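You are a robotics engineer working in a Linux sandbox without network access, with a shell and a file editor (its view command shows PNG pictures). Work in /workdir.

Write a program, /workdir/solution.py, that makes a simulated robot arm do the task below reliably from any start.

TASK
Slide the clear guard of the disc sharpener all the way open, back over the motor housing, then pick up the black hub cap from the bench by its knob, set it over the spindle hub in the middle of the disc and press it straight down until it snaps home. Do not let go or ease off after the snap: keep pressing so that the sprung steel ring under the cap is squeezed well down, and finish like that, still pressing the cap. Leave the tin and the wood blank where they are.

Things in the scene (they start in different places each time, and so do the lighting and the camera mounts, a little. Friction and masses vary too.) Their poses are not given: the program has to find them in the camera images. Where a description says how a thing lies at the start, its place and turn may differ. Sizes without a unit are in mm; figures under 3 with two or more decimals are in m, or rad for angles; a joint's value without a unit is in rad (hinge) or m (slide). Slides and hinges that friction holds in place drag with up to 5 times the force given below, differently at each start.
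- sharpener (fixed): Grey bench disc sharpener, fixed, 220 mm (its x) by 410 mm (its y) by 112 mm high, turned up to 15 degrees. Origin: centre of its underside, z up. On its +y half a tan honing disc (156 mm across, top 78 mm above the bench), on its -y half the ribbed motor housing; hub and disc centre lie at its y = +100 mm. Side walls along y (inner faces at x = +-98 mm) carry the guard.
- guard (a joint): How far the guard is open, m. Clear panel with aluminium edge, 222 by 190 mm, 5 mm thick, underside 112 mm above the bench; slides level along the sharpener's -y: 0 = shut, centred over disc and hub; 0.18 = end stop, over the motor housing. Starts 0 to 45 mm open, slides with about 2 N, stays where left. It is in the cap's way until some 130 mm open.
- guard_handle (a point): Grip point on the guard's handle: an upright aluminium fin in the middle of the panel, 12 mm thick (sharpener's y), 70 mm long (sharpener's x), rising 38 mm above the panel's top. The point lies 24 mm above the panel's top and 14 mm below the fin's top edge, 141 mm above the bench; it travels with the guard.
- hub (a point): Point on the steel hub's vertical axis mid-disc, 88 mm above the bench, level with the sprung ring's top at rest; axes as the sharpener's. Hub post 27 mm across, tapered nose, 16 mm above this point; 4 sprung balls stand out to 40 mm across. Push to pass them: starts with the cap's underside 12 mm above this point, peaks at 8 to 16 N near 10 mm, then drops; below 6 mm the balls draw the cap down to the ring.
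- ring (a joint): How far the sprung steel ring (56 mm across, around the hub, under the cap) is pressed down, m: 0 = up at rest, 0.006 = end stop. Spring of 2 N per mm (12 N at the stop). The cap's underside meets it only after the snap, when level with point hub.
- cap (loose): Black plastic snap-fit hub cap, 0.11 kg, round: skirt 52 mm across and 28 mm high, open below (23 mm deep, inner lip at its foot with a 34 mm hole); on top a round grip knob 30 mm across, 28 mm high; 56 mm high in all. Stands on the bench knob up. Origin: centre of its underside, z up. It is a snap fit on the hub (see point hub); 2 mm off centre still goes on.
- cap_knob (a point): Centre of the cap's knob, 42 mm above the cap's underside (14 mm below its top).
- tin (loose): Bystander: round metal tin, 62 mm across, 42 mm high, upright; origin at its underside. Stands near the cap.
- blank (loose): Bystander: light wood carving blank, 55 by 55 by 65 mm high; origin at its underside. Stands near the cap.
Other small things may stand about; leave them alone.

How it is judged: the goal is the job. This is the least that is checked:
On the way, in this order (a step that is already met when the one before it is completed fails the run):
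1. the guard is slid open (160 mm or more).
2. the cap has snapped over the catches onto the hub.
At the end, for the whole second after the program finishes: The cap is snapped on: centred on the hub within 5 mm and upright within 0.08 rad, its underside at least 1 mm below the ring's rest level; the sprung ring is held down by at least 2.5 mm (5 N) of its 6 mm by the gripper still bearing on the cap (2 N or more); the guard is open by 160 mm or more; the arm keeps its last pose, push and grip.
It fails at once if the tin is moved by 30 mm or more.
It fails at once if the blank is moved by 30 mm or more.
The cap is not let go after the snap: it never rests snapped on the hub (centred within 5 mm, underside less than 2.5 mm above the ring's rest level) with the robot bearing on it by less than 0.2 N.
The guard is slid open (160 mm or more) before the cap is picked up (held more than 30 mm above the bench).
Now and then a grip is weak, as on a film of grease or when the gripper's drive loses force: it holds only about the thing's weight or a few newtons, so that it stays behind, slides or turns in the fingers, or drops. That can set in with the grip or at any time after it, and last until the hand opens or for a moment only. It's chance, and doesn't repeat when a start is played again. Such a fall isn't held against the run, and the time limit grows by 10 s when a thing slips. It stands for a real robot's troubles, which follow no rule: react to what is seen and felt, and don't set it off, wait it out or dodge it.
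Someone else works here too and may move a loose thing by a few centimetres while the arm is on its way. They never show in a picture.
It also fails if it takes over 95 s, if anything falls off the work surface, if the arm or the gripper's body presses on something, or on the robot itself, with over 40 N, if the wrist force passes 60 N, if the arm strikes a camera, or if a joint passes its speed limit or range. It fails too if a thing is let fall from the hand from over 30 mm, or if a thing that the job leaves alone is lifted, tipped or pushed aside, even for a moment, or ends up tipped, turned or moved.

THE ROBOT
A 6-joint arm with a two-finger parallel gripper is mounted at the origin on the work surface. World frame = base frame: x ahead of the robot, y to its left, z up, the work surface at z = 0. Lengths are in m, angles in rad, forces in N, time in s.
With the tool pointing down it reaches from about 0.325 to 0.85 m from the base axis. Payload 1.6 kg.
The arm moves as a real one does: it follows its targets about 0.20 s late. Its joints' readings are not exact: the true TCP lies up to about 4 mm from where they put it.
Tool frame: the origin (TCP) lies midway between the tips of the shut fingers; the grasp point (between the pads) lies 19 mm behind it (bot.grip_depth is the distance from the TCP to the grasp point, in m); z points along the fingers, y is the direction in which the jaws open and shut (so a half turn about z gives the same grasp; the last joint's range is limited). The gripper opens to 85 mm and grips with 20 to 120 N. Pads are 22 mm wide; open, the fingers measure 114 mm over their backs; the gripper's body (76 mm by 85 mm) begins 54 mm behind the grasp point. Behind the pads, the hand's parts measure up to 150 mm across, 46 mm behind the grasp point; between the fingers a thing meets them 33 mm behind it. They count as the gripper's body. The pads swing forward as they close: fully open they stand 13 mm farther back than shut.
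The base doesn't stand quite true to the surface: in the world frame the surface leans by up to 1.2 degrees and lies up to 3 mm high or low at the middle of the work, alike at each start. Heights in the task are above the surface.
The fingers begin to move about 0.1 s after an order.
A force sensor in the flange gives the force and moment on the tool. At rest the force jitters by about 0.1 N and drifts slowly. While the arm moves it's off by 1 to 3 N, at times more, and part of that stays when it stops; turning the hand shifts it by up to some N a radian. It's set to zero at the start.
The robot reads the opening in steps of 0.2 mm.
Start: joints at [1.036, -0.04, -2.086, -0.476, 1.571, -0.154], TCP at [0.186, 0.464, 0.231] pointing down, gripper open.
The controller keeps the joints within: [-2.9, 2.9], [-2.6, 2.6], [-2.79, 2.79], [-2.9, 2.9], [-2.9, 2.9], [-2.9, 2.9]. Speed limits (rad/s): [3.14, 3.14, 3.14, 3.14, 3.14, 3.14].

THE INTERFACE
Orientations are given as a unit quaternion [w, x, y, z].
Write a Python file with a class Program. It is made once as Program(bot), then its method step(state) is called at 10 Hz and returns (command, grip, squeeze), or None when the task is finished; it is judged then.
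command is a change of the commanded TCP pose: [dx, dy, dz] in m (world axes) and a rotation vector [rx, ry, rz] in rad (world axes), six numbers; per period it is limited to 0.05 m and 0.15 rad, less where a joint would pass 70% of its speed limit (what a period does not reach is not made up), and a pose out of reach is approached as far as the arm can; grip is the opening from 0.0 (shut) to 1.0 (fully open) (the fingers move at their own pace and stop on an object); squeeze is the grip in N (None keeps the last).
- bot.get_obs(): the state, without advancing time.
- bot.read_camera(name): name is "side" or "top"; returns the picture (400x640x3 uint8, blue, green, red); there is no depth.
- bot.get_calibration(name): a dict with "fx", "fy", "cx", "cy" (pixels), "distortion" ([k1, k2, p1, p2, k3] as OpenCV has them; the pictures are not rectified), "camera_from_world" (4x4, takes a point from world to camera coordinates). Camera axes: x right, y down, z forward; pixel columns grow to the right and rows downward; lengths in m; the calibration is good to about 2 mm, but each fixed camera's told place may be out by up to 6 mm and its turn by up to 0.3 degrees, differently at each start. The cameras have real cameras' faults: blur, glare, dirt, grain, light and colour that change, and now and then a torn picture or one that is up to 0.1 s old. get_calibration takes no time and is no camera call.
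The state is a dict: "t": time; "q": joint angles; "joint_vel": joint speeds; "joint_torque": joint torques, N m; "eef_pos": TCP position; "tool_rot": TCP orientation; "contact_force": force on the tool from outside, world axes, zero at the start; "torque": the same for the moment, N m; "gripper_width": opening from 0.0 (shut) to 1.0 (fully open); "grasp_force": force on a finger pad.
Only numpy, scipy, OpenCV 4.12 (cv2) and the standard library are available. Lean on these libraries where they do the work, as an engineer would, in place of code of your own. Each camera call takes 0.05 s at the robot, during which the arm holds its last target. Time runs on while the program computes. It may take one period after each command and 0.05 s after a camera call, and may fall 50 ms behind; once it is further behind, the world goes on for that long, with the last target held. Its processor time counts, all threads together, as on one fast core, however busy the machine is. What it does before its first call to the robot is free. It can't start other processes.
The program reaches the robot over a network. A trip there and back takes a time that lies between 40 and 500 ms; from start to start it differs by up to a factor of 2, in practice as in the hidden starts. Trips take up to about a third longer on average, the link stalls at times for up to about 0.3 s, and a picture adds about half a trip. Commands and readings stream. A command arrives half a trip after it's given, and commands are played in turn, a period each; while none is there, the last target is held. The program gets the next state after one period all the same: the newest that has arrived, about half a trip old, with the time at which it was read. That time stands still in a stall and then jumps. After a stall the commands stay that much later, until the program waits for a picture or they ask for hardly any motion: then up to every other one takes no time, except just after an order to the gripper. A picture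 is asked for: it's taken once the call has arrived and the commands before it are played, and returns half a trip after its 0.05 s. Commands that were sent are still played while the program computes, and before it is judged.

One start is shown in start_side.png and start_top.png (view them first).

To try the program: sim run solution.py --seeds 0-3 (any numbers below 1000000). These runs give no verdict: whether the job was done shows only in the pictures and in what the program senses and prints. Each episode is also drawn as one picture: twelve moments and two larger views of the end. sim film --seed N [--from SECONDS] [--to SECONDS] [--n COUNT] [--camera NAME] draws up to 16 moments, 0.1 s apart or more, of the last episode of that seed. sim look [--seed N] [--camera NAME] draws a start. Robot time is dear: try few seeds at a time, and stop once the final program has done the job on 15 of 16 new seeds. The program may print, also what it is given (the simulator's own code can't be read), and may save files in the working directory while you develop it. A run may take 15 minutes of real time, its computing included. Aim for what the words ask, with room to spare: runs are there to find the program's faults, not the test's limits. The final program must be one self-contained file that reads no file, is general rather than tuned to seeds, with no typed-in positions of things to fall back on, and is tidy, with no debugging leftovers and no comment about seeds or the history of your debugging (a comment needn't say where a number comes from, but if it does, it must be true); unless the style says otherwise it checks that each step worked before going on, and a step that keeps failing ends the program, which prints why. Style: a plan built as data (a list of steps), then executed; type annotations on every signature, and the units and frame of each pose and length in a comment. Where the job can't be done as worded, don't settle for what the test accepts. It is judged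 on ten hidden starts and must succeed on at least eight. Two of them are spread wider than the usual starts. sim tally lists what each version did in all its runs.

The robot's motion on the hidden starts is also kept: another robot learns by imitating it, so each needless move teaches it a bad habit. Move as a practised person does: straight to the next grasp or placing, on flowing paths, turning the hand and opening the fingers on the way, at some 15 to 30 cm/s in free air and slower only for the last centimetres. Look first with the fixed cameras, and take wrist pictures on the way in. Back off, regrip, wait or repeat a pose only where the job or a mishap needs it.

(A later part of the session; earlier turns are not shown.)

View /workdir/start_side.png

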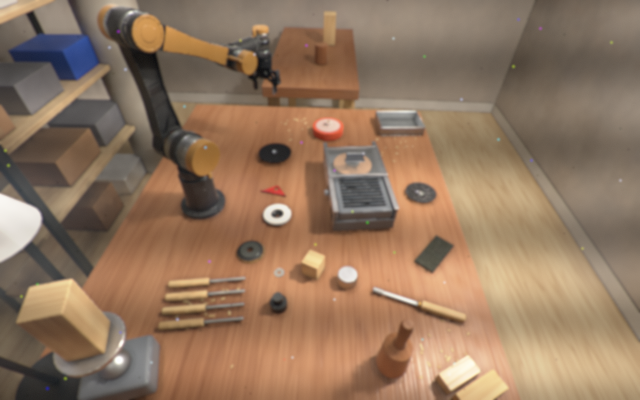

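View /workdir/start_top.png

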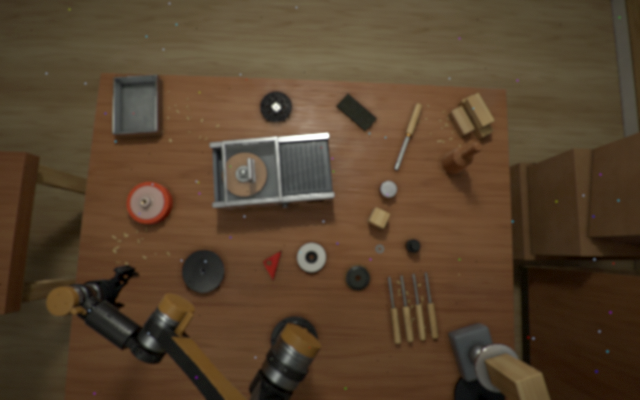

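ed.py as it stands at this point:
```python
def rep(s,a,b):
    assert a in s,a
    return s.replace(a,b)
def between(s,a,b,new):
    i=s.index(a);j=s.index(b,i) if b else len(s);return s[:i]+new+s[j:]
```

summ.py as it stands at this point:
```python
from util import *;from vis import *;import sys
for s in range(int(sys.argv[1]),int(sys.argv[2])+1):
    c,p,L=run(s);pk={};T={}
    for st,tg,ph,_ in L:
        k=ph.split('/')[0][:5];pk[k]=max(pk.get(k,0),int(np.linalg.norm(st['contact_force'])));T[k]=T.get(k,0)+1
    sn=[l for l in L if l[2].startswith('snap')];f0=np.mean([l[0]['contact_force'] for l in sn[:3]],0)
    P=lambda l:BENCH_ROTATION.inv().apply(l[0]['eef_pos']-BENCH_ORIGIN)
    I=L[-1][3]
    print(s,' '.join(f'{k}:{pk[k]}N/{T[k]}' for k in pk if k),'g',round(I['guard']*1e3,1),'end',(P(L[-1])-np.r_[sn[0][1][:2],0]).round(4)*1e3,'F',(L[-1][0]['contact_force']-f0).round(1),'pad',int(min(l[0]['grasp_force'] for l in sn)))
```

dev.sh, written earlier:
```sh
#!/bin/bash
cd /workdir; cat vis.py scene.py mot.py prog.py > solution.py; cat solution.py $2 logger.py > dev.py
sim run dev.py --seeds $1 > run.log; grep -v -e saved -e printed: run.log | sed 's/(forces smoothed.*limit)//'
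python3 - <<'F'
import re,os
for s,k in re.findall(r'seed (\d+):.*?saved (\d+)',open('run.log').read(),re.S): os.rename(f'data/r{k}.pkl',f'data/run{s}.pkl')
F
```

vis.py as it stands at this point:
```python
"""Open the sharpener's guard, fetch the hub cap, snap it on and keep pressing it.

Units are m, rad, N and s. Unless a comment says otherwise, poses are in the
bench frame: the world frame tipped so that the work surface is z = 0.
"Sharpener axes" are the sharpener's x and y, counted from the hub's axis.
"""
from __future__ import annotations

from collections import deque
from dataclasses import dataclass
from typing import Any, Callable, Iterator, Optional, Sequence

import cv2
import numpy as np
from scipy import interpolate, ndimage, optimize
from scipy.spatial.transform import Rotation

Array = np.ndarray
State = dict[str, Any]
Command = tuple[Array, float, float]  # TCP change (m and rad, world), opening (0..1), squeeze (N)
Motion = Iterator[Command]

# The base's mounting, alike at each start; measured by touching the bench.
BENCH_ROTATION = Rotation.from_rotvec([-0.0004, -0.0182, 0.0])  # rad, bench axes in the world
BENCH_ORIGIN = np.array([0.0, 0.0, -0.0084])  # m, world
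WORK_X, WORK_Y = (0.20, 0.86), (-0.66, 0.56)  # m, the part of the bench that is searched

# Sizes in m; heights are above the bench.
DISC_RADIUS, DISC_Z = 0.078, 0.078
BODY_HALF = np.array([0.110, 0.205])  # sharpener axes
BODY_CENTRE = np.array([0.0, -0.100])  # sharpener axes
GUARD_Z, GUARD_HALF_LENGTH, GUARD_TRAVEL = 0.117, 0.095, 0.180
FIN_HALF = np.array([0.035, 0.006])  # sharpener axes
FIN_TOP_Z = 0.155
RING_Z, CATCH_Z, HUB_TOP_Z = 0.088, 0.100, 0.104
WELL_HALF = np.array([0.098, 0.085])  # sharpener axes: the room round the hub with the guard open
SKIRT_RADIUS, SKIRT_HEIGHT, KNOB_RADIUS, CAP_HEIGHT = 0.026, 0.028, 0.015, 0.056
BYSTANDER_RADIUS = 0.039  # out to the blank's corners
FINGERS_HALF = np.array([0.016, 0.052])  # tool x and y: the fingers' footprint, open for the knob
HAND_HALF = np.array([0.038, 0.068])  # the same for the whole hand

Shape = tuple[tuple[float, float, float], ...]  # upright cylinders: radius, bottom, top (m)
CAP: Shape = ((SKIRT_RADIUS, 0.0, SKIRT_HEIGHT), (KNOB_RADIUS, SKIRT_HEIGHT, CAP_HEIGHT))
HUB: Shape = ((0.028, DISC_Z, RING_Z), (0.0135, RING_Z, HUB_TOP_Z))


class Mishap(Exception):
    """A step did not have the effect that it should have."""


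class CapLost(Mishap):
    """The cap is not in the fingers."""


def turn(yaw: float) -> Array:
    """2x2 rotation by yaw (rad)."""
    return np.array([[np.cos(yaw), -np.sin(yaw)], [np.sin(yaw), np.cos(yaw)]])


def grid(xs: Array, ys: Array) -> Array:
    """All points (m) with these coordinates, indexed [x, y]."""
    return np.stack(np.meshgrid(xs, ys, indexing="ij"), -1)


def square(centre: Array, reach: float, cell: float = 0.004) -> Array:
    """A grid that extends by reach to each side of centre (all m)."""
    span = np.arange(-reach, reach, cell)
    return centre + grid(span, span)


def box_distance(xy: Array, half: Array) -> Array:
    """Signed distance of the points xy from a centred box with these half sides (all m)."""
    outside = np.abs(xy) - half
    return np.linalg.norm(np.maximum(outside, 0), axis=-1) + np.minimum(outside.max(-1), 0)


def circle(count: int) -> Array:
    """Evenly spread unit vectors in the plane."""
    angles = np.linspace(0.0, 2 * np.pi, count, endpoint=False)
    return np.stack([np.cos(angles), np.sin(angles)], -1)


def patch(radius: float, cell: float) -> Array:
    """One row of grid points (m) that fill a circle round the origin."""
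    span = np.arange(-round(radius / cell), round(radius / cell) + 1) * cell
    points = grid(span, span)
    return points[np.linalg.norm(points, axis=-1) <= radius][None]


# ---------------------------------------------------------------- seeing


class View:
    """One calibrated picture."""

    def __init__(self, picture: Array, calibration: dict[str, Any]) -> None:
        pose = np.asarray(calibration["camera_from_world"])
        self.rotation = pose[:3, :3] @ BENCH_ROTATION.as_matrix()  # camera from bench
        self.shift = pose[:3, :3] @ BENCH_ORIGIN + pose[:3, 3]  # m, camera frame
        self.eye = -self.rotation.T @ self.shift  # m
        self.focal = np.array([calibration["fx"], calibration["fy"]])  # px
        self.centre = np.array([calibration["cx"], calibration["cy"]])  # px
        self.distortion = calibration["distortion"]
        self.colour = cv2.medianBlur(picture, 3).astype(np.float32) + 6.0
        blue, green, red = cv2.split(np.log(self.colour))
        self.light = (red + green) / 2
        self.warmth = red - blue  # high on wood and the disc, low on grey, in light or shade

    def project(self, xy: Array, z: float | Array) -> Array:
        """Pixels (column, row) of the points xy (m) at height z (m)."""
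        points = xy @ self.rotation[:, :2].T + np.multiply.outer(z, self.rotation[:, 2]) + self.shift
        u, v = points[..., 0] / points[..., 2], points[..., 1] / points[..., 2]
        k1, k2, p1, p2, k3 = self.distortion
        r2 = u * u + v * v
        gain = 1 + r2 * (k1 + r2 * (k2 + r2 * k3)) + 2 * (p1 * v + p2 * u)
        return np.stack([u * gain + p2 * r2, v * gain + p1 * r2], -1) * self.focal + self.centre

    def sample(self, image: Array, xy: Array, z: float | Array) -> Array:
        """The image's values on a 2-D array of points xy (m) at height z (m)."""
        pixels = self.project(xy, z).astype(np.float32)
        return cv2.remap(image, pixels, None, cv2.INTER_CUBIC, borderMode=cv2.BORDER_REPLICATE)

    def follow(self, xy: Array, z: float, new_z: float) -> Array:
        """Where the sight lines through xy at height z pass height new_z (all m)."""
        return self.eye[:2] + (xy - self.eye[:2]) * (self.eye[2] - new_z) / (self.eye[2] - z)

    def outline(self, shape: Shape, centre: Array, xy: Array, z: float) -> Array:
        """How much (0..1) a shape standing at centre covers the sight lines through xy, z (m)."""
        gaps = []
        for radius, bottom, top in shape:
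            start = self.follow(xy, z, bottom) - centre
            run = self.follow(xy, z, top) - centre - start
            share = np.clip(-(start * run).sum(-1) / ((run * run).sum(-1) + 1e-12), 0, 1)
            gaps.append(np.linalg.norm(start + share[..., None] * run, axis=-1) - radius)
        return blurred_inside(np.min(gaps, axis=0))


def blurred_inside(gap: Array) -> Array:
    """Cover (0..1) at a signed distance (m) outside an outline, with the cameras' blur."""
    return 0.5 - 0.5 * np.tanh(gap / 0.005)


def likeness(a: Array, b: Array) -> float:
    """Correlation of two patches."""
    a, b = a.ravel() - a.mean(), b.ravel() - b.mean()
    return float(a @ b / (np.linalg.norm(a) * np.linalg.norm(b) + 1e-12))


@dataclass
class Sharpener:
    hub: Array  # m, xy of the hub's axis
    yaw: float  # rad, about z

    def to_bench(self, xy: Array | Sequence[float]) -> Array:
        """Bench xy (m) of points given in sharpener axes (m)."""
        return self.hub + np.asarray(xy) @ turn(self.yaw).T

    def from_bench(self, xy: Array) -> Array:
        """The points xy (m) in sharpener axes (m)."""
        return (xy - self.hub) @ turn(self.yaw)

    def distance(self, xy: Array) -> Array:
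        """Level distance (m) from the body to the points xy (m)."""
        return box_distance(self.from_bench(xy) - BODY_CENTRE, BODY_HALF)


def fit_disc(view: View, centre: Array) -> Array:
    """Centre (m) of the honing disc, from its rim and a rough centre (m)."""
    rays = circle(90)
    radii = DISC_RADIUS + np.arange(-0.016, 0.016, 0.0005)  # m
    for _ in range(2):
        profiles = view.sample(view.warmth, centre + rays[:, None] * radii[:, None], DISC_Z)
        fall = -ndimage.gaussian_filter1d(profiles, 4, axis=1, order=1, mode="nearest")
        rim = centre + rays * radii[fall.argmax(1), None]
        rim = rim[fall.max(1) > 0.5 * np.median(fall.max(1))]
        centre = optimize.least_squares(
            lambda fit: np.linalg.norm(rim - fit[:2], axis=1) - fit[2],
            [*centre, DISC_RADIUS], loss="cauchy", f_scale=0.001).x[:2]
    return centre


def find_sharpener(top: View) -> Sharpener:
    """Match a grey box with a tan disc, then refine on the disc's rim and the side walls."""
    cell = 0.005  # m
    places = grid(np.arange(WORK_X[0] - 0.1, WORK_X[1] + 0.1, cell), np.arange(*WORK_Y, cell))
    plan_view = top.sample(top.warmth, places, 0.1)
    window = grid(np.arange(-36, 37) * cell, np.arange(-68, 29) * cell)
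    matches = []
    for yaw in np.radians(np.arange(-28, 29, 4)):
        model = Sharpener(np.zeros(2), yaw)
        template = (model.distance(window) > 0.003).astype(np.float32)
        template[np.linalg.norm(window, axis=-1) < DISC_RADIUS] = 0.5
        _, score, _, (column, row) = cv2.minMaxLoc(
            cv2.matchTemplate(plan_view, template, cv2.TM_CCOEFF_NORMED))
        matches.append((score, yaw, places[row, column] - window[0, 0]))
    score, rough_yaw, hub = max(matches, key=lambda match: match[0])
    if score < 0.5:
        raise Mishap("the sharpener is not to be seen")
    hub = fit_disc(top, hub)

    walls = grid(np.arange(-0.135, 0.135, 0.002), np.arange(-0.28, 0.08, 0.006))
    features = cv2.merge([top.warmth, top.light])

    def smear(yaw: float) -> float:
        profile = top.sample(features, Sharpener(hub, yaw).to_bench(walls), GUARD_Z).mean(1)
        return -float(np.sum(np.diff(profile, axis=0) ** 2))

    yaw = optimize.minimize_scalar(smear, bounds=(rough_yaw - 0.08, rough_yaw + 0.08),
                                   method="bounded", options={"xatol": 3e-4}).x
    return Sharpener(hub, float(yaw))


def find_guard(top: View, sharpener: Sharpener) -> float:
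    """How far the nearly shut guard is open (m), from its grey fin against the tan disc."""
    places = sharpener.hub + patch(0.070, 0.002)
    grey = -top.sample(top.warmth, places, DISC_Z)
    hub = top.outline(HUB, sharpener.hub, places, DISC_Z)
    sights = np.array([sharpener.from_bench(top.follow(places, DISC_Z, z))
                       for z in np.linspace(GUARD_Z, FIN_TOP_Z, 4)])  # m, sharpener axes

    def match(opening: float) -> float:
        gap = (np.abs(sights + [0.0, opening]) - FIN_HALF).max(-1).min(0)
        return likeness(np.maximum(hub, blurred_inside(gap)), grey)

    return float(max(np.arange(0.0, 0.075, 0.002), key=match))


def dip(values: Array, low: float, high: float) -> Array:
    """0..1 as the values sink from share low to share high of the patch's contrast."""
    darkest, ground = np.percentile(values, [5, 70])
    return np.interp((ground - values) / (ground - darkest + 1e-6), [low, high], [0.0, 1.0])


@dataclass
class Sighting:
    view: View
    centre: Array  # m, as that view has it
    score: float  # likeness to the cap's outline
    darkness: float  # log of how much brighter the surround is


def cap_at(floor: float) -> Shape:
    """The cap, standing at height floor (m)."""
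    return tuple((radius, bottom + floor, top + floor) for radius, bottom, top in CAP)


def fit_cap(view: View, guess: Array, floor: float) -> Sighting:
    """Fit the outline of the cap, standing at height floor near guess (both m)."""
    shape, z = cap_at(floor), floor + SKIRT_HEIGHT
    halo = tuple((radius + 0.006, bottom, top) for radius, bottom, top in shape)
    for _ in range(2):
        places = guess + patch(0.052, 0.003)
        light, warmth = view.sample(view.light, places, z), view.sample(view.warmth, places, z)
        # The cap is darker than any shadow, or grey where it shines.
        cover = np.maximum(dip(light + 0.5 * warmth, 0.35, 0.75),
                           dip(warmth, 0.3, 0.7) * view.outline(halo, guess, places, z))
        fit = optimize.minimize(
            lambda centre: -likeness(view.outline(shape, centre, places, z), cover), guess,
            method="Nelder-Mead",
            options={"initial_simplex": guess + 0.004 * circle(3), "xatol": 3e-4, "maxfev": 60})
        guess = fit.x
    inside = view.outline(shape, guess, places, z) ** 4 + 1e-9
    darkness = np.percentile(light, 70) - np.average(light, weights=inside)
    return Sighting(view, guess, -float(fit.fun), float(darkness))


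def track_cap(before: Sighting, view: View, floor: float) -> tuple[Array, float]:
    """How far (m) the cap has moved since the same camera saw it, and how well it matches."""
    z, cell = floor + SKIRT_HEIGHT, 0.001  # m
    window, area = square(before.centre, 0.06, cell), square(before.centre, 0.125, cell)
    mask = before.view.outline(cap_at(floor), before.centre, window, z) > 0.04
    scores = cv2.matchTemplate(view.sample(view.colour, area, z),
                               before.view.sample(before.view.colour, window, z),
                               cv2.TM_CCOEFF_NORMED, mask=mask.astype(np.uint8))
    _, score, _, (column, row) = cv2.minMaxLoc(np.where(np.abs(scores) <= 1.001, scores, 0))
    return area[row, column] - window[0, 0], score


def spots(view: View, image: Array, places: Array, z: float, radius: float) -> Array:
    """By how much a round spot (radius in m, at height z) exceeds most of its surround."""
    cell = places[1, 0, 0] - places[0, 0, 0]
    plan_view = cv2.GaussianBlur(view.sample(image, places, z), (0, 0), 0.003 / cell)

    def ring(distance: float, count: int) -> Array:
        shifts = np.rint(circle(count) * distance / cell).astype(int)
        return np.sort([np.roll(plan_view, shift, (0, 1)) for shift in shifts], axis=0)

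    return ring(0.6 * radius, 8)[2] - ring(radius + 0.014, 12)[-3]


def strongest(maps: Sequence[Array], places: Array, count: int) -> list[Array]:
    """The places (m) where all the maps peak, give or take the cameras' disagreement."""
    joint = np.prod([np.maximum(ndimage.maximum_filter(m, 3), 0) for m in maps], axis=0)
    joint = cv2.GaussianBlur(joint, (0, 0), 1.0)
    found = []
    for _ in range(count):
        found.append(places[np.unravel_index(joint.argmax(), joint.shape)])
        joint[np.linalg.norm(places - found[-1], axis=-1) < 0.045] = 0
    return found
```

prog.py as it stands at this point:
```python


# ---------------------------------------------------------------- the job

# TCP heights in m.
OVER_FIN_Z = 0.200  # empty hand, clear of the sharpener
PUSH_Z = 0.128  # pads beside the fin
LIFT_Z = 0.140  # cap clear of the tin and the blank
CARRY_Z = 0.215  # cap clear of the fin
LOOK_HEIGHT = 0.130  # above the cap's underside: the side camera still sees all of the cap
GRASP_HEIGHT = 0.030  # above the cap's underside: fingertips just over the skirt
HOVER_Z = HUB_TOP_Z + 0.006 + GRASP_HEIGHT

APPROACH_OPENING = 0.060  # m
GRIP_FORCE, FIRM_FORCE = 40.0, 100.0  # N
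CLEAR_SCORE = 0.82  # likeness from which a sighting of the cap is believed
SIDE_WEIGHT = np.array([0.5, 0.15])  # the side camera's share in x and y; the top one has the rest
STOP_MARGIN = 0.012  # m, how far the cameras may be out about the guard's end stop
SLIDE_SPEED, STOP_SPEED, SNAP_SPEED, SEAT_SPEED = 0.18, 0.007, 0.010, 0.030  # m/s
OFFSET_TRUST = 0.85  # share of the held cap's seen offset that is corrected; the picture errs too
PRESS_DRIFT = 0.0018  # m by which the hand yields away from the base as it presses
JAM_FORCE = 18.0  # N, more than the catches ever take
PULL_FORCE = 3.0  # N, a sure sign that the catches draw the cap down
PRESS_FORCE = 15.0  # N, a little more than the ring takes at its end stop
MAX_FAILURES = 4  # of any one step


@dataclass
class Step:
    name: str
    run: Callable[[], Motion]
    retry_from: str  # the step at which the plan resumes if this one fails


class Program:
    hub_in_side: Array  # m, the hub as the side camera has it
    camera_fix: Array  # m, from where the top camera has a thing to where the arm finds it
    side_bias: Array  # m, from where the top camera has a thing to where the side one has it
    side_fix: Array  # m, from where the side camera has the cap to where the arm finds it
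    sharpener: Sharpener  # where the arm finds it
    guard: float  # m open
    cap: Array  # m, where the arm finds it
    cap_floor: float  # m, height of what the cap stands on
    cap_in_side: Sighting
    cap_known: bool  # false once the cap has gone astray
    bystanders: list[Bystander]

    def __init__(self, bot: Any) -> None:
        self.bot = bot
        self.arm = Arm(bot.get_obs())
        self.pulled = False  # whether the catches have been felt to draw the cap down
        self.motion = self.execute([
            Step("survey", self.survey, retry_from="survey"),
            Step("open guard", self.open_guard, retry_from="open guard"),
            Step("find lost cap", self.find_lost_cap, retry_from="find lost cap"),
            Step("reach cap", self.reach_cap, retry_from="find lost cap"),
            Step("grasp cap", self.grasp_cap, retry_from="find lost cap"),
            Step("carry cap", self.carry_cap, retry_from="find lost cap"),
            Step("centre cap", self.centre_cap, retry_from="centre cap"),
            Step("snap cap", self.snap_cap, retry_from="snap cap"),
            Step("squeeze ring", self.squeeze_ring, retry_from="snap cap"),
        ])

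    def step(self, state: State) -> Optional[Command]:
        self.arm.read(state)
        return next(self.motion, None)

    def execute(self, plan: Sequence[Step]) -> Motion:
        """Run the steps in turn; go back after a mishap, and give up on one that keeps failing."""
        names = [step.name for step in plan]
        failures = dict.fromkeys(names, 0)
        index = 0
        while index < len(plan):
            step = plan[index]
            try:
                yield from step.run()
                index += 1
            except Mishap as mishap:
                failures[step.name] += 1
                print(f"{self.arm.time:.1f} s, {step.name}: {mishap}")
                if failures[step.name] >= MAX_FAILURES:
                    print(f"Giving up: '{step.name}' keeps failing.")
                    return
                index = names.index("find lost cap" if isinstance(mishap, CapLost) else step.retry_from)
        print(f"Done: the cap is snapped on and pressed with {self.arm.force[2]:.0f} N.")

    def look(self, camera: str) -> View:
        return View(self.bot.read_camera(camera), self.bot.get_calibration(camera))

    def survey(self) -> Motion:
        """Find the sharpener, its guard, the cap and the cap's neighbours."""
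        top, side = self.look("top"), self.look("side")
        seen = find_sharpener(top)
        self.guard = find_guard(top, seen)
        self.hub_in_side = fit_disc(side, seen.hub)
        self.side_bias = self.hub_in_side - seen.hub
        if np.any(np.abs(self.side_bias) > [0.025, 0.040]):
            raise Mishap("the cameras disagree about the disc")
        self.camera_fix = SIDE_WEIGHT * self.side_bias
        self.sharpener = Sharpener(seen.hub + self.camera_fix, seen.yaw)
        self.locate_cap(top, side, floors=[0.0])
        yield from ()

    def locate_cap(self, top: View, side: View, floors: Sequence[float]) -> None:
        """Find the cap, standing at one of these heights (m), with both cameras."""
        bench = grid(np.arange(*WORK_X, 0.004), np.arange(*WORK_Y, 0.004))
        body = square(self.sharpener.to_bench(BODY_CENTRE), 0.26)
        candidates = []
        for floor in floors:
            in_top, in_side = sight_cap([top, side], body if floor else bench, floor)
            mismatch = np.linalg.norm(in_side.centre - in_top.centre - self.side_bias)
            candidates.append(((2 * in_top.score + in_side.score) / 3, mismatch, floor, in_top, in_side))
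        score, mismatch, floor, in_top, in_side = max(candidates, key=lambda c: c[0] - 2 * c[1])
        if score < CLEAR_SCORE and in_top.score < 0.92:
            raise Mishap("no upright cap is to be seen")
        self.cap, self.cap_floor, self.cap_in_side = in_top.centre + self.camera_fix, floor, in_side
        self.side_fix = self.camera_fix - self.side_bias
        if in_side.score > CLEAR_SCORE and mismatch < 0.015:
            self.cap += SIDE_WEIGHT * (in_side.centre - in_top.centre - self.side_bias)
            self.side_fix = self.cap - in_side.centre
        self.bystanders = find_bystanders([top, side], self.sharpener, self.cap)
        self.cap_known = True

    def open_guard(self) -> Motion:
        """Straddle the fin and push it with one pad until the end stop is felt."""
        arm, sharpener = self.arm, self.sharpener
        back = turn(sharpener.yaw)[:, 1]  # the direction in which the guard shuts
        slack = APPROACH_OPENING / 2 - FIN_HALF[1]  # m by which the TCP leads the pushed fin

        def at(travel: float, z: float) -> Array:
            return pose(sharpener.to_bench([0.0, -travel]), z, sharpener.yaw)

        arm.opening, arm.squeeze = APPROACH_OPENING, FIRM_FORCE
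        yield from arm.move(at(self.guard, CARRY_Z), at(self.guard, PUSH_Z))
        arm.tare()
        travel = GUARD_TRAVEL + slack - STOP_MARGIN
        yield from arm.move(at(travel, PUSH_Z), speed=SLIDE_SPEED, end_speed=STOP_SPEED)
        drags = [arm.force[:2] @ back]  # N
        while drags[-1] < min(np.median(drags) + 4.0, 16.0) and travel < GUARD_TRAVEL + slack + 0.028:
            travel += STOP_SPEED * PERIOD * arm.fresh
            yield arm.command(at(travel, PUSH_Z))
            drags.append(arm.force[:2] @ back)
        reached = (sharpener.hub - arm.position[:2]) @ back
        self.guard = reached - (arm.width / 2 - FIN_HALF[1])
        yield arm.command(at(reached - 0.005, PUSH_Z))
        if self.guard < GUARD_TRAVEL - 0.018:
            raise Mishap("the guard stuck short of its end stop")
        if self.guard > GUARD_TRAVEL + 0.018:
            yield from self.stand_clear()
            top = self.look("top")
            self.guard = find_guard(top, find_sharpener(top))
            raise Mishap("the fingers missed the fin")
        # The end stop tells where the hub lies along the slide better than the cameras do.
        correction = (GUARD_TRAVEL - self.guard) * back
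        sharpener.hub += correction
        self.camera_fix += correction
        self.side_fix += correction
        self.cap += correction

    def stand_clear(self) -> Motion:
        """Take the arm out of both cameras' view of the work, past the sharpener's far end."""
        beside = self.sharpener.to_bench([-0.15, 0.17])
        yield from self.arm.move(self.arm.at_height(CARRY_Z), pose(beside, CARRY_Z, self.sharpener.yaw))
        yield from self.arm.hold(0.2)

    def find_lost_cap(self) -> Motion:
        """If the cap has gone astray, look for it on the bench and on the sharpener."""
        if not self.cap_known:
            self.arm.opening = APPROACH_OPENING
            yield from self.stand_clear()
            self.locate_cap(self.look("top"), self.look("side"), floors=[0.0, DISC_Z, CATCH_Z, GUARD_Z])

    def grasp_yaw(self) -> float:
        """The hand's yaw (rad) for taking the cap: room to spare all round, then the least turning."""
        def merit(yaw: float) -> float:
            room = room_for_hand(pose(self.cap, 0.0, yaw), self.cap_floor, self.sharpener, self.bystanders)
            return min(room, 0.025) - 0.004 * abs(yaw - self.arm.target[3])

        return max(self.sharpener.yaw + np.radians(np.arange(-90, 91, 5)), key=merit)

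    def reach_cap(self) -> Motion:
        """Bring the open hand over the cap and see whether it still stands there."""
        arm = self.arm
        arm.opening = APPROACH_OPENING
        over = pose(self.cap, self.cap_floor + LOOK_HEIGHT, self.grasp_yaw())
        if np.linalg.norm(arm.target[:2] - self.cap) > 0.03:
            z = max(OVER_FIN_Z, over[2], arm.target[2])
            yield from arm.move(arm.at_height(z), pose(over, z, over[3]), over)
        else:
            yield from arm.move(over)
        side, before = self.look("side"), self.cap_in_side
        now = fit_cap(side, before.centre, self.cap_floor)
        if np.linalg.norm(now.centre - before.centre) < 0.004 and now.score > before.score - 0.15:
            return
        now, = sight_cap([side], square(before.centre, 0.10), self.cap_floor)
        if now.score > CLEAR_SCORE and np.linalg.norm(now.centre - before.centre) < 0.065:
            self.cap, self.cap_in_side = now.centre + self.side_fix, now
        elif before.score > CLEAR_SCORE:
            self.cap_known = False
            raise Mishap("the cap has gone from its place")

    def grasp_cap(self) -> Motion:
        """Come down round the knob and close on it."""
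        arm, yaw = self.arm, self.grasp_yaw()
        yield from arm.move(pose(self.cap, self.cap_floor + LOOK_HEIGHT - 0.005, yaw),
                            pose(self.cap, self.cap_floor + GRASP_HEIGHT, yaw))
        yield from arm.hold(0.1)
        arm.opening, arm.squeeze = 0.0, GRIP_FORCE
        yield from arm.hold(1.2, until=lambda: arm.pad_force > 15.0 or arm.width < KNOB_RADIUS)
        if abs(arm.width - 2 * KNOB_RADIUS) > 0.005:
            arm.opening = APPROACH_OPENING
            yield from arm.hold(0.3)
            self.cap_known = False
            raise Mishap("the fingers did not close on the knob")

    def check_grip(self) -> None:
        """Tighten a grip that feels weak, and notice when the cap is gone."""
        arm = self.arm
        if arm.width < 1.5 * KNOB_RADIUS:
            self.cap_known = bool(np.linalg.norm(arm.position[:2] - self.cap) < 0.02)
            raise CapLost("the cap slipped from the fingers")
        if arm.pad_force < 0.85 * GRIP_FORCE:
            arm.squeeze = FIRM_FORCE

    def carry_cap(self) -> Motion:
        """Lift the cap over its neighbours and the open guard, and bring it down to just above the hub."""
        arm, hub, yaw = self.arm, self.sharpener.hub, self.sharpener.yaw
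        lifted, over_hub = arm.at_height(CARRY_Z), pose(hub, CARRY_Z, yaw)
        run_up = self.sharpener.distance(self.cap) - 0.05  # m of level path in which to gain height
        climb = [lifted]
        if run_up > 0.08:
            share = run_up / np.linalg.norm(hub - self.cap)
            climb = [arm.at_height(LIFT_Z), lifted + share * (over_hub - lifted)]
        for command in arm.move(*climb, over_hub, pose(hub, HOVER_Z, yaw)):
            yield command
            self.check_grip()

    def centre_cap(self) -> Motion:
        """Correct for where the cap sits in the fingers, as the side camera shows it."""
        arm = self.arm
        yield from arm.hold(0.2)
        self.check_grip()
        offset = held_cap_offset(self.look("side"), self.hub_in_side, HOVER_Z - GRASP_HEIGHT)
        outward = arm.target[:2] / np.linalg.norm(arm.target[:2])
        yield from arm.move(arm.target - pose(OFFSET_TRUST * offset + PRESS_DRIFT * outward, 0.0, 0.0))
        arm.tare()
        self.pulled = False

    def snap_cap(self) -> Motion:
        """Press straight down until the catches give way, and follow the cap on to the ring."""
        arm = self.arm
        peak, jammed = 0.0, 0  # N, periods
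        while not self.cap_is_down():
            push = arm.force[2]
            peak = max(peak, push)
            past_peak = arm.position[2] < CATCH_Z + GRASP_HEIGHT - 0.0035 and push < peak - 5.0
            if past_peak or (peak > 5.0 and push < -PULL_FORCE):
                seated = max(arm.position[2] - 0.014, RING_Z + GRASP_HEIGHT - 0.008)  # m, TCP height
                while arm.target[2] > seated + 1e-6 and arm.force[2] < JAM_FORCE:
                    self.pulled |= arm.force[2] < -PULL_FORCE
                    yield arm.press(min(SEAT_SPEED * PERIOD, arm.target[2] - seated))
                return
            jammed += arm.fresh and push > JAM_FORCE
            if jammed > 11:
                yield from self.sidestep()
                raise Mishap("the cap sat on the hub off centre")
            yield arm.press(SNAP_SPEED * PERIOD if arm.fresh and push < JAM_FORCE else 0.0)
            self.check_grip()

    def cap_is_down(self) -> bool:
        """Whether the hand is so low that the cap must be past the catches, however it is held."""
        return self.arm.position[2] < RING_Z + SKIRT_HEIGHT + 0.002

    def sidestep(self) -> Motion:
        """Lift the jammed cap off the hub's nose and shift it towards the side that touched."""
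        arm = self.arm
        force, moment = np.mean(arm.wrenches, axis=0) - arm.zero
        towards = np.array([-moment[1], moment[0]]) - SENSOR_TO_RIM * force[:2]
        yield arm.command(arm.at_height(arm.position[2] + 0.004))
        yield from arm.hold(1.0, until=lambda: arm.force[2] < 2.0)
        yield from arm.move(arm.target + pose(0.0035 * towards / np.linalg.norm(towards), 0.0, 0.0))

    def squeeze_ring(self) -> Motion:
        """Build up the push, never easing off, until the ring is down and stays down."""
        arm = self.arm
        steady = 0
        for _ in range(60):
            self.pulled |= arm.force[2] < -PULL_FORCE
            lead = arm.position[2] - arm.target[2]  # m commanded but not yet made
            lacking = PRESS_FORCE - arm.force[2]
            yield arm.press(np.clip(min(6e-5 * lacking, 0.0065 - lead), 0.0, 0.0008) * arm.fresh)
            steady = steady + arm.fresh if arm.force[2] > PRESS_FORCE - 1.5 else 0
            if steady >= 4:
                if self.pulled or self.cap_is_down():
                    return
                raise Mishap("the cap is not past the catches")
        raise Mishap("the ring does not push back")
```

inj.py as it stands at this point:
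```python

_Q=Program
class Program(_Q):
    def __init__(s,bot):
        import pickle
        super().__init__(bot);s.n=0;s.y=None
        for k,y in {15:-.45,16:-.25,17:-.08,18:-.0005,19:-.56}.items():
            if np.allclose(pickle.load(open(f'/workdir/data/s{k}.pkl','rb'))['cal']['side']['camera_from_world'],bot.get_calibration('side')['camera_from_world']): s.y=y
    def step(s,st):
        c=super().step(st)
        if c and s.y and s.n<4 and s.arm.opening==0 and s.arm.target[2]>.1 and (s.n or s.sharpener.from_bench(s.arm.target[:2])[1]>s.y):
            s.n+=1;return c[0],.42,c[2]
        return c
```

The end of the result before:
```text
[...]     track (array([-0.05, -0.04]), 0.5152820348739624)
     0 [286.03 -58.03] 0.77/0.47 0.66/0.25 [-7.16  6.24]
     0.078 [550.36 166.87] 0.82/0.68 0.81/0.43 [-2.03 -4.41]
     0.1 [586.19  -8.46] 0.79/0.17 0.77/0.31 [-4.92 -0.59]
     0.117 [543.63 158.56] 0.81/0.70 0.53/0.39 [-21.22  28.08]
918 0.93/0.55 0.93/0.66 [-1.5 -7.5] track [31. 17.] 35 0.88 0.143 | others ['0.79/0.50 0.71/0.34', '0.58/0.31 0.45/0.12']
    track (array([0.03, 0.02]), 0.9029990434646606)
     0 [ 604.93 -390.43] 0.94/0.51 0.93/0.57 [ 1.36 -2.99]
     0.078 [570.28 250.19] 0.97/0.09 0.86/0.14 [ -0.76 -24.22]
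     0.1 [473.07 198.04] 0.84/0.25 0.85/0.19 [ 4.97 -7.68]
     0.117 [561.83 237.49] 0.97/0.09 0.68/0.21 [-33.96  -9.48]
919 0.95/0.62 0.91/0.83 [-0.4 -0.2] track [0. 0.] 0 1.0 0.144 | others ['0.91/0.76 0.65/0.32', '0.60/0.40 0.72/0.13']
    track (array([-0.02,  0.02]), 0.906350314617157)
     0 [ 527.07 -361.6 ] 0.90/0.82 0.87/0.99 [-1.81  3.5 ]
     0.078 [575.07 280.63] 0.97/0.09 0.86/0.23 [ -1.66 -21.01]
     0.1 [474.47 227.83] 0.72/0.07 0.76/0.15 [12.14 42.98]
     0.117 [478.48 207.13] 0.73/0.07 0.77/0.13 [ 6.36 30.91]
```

```bash
cd /workdir; python3 - <<'E'
from ed import *
s=open('vis.py').read()
s=rep(s,"SKIRT_HEIGHT, 0.001 ","SKIRT_HEIGHT, 0.0015 ");s=rep(s,"0.125, cell","0.12, cell")
s=rep(s,"    darkness: float  # log of how much brighter the surround is\n","")
s=between(s,"    inside = view.outline(shape, guess","def track_cap",'''    score = -float(fit.fun)
    if floor > 0:  # up there the bare hub is as grey and as round, but not as dark
        inside = view.outline(shape, guess, places, z) ** 4 + 1e-9
        score *= np.clip((np.percentile(light, 70) - np.average(light, weights=inside)) / 0.4, 0, 1)
    return Sighting(view, guess, score)


''')
open('vis.py','w').write(s)
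s=open('prog.py').read()
s=rep(s,"    side_fix: Array  # m, from where the side camera has the cap to where the arm finds it\n","")
s=rep(s,"    cap_in_side: Sighting\n","    cap_in_side: Sighting\n    cap_shift: Array  # m that the cap has moved since that sighting\n")
s=rep(s,"        self.side_fix = self.camera_fix - self.side_bias\n","        self.cap_shift = np.zeros(2)\n")
s=rep(s,"            self.side_fix = self.cap - in_side.centre\n","");s=rep(s,"        self.side_fix += correction\n","")
s=rep(s,"in_top.score < 0.92","max(in_top.score, in_side.score) < 0.91")
s=between(s,'        side, before = self.look',"    def grasp_cap",'''        shift, score = track_cap(self.cap_in_side, self.look("side"), self.cap_floor)
        if score < 0.75:
            self.cap_known = False
            raise Mishap("the cap has gone from its place")
        if np.linalg.norm(shift - self.cap_shift) > 0.004:
            self.cap, self.cap_shift = self.cap + shift - self.cap_shift, shift

''')
s=rep(s,"if arm.pad_force < 0.85","if arm.fresh and arm.pad_force < 0.9")
s=between(s,"            self.check_grip()\n\n    def centre_cap","        offset = held",'''            self.check_grip()
            if arm.squeeze == FIRM_FORCE and np.linalg.norm(arm.target[:3] - [*hub, HOVER_Z]) < 0.035:
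                return  # the cap may have slid down in the fingers

    def feel_down(self) -> Motion:
        """Lower a cap that may hang low until it is just above the hub."""
        arm = self.arm
        yield from arm.hold(0.3)
        arm.tare()
        while arm.position[2] > HOVER_Z + 0.002 and arm.force[2] < 3.0:
            yield arm.command(arm.at_height(max(HOVER_Z, arm.target[2] - 0.0014 * arm.fresh)))
            self.check_grip()
        if arm.force[2] >= 3.0:
            yield arm.command(arm.at_height(arm.position[2] + 0.009))
            yield from arm.hold(0.5)

    def centre_cap(self) -> Motion:
        """Correct for where the cap sits in the fingers, as the side camera shows it."""
        arm = self.arm
        yield from arm.hold(0.2)
        self.check_grip()
        if arm.target[2] > HOVER_Z + 0.001:
            yield from self.feel_down()
''')
s=rep(s,"- 0.014, RING","- 0.013, RING")
open('prog.py','w').write(s)
E
cat > inj.py <<'E'

_Q=Program
class Program(_Q):
    def __init__(s,bot):
        import pickle
        super().__init__(bot);s.n=0;s.k=None
        for k in (15,17,19):
            if np.allclose(pickle.load(open(f'/workdir/data/s{k}.pkl','rb'))['cal']['side']['camera_from_world'],bot.get_calibration('side')['camera_from_world']): s.k=k
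    def grasp_cap(s):
        if s.k==15: s.cap_floor=.013; s.grasp_yaw=lambda:s.arm.target[3]
        yield from super().grasp_cap()
        if s.k==15: s.cap_floor=0.;s.arm.squeeze=FIRM_FORCE
    def snap_cap(s):
        a=s.arm
        if s.k in(17,19) and not s.n:
            s.n=1
            if s.k==19:
                p=s.sharpener.to_bench([.01,-.125]);yield from a.move(a.at_height(.2),pose(p,.2,a.target[3]),pose(p,.152,a.target[3]))
            yield from a.hold(.4);a.opening=.05;yield from a.hold(.4);yield from a.move(a.at_height(.21));a.opening=0;yield from a.hold(1)
        yield from super().snap_cap()
E
./dev.sh 15-19 inj.py|grep -v drawn; python3 summ.py 15 19
```

```text
seed 15: ran (21.78 s, 0.25 s of it while the program computed)
  peaks : {'wrist_N': 25.1, 'joint_speed': 0.17}
    Done: the cap is snapped on and pressed with 22 N.
seed 16: ran (18.73 s, 0.26 s of it while the program computed)
  peaks : {'wrist_N': 17.35, 'joint_speed': 0.29}; upsets: ['cap was moved 20 mm at 6.9 s']
    Done: the cap is snapped on and pressed with 16 N.
seed 17: stopped at 23.75 s: the force at the wrist passed 60 N (23.75 s, 0.71 s of it while the program computed)
  peaks : {'wrist_N': 60.67, 'joint_speed': 0.22}
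    17.8 s, snap cap: the cap slipped from the fingers
seed 18: ran (20.62 s, 0.25 s of it while the program computed)
  peaks : {'wrist_N': 28.29, 'joint_speed': 0.18}; upsets: ['cap was moved 35 mm at 9.1 s']
    Done: the cap is snapped on and pressed with 16 N.
seed 19: ran (35.36 s, 0.72 s of it while the program computed)
  peaks : {'wrist_N': 24.69, 'joint_speed': 0.49}
    20.4 s, snap cap: the cap slipped from the fingers
    Done: the cap is snapped on and pressed with 16 N.
5 run
15 open_:14N/58 reach:21N/24 grasp:4N/16 carry:7N/29 centr:12N/32 snap_:13N/25 squee:22N/6 g 177.3 end [  2.6   1.5 126.2] F [-7.8 -0.2 22.5] pad 98
16 open_:11N/46 reach:17N/24 grasp:4N/21 carry:6N/32 centr:5N/4 snap_:12N/23 squee:16N/10 g 169.6 end [  2.2   0.9 112.7] F [-3.8 -1.3 16.3] pad 39
17 open_:8N/66 reach:15N/34 grasp:27N/30 carry:5N/30 centr:3N/4 snap_:2N/26 find_:3N/16 g 181.1 end [-72.4 -48.2 110.8] F [-18.1  -3.6  23.5] pad 0
18 open_:19N/60 reach:31N/27 grasp:4N/17 carry:5N/35 centr:3N/4 snap_:14N/23 squee:15N/12 g 178.2 end [  2.    1.1 112.7] F [-3.6 -1.  16. ] pad 39
19 open_:11N/61 reach:25N/46 grasp:4N/32 carry:6N/57 centr:2N/7 snap_:10N/65 find_:2N/20 squee:14N/13 g 180.0 end [  5.5   0.6 112.8] F [-3.6 -1.5 16.4] pad 0
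```

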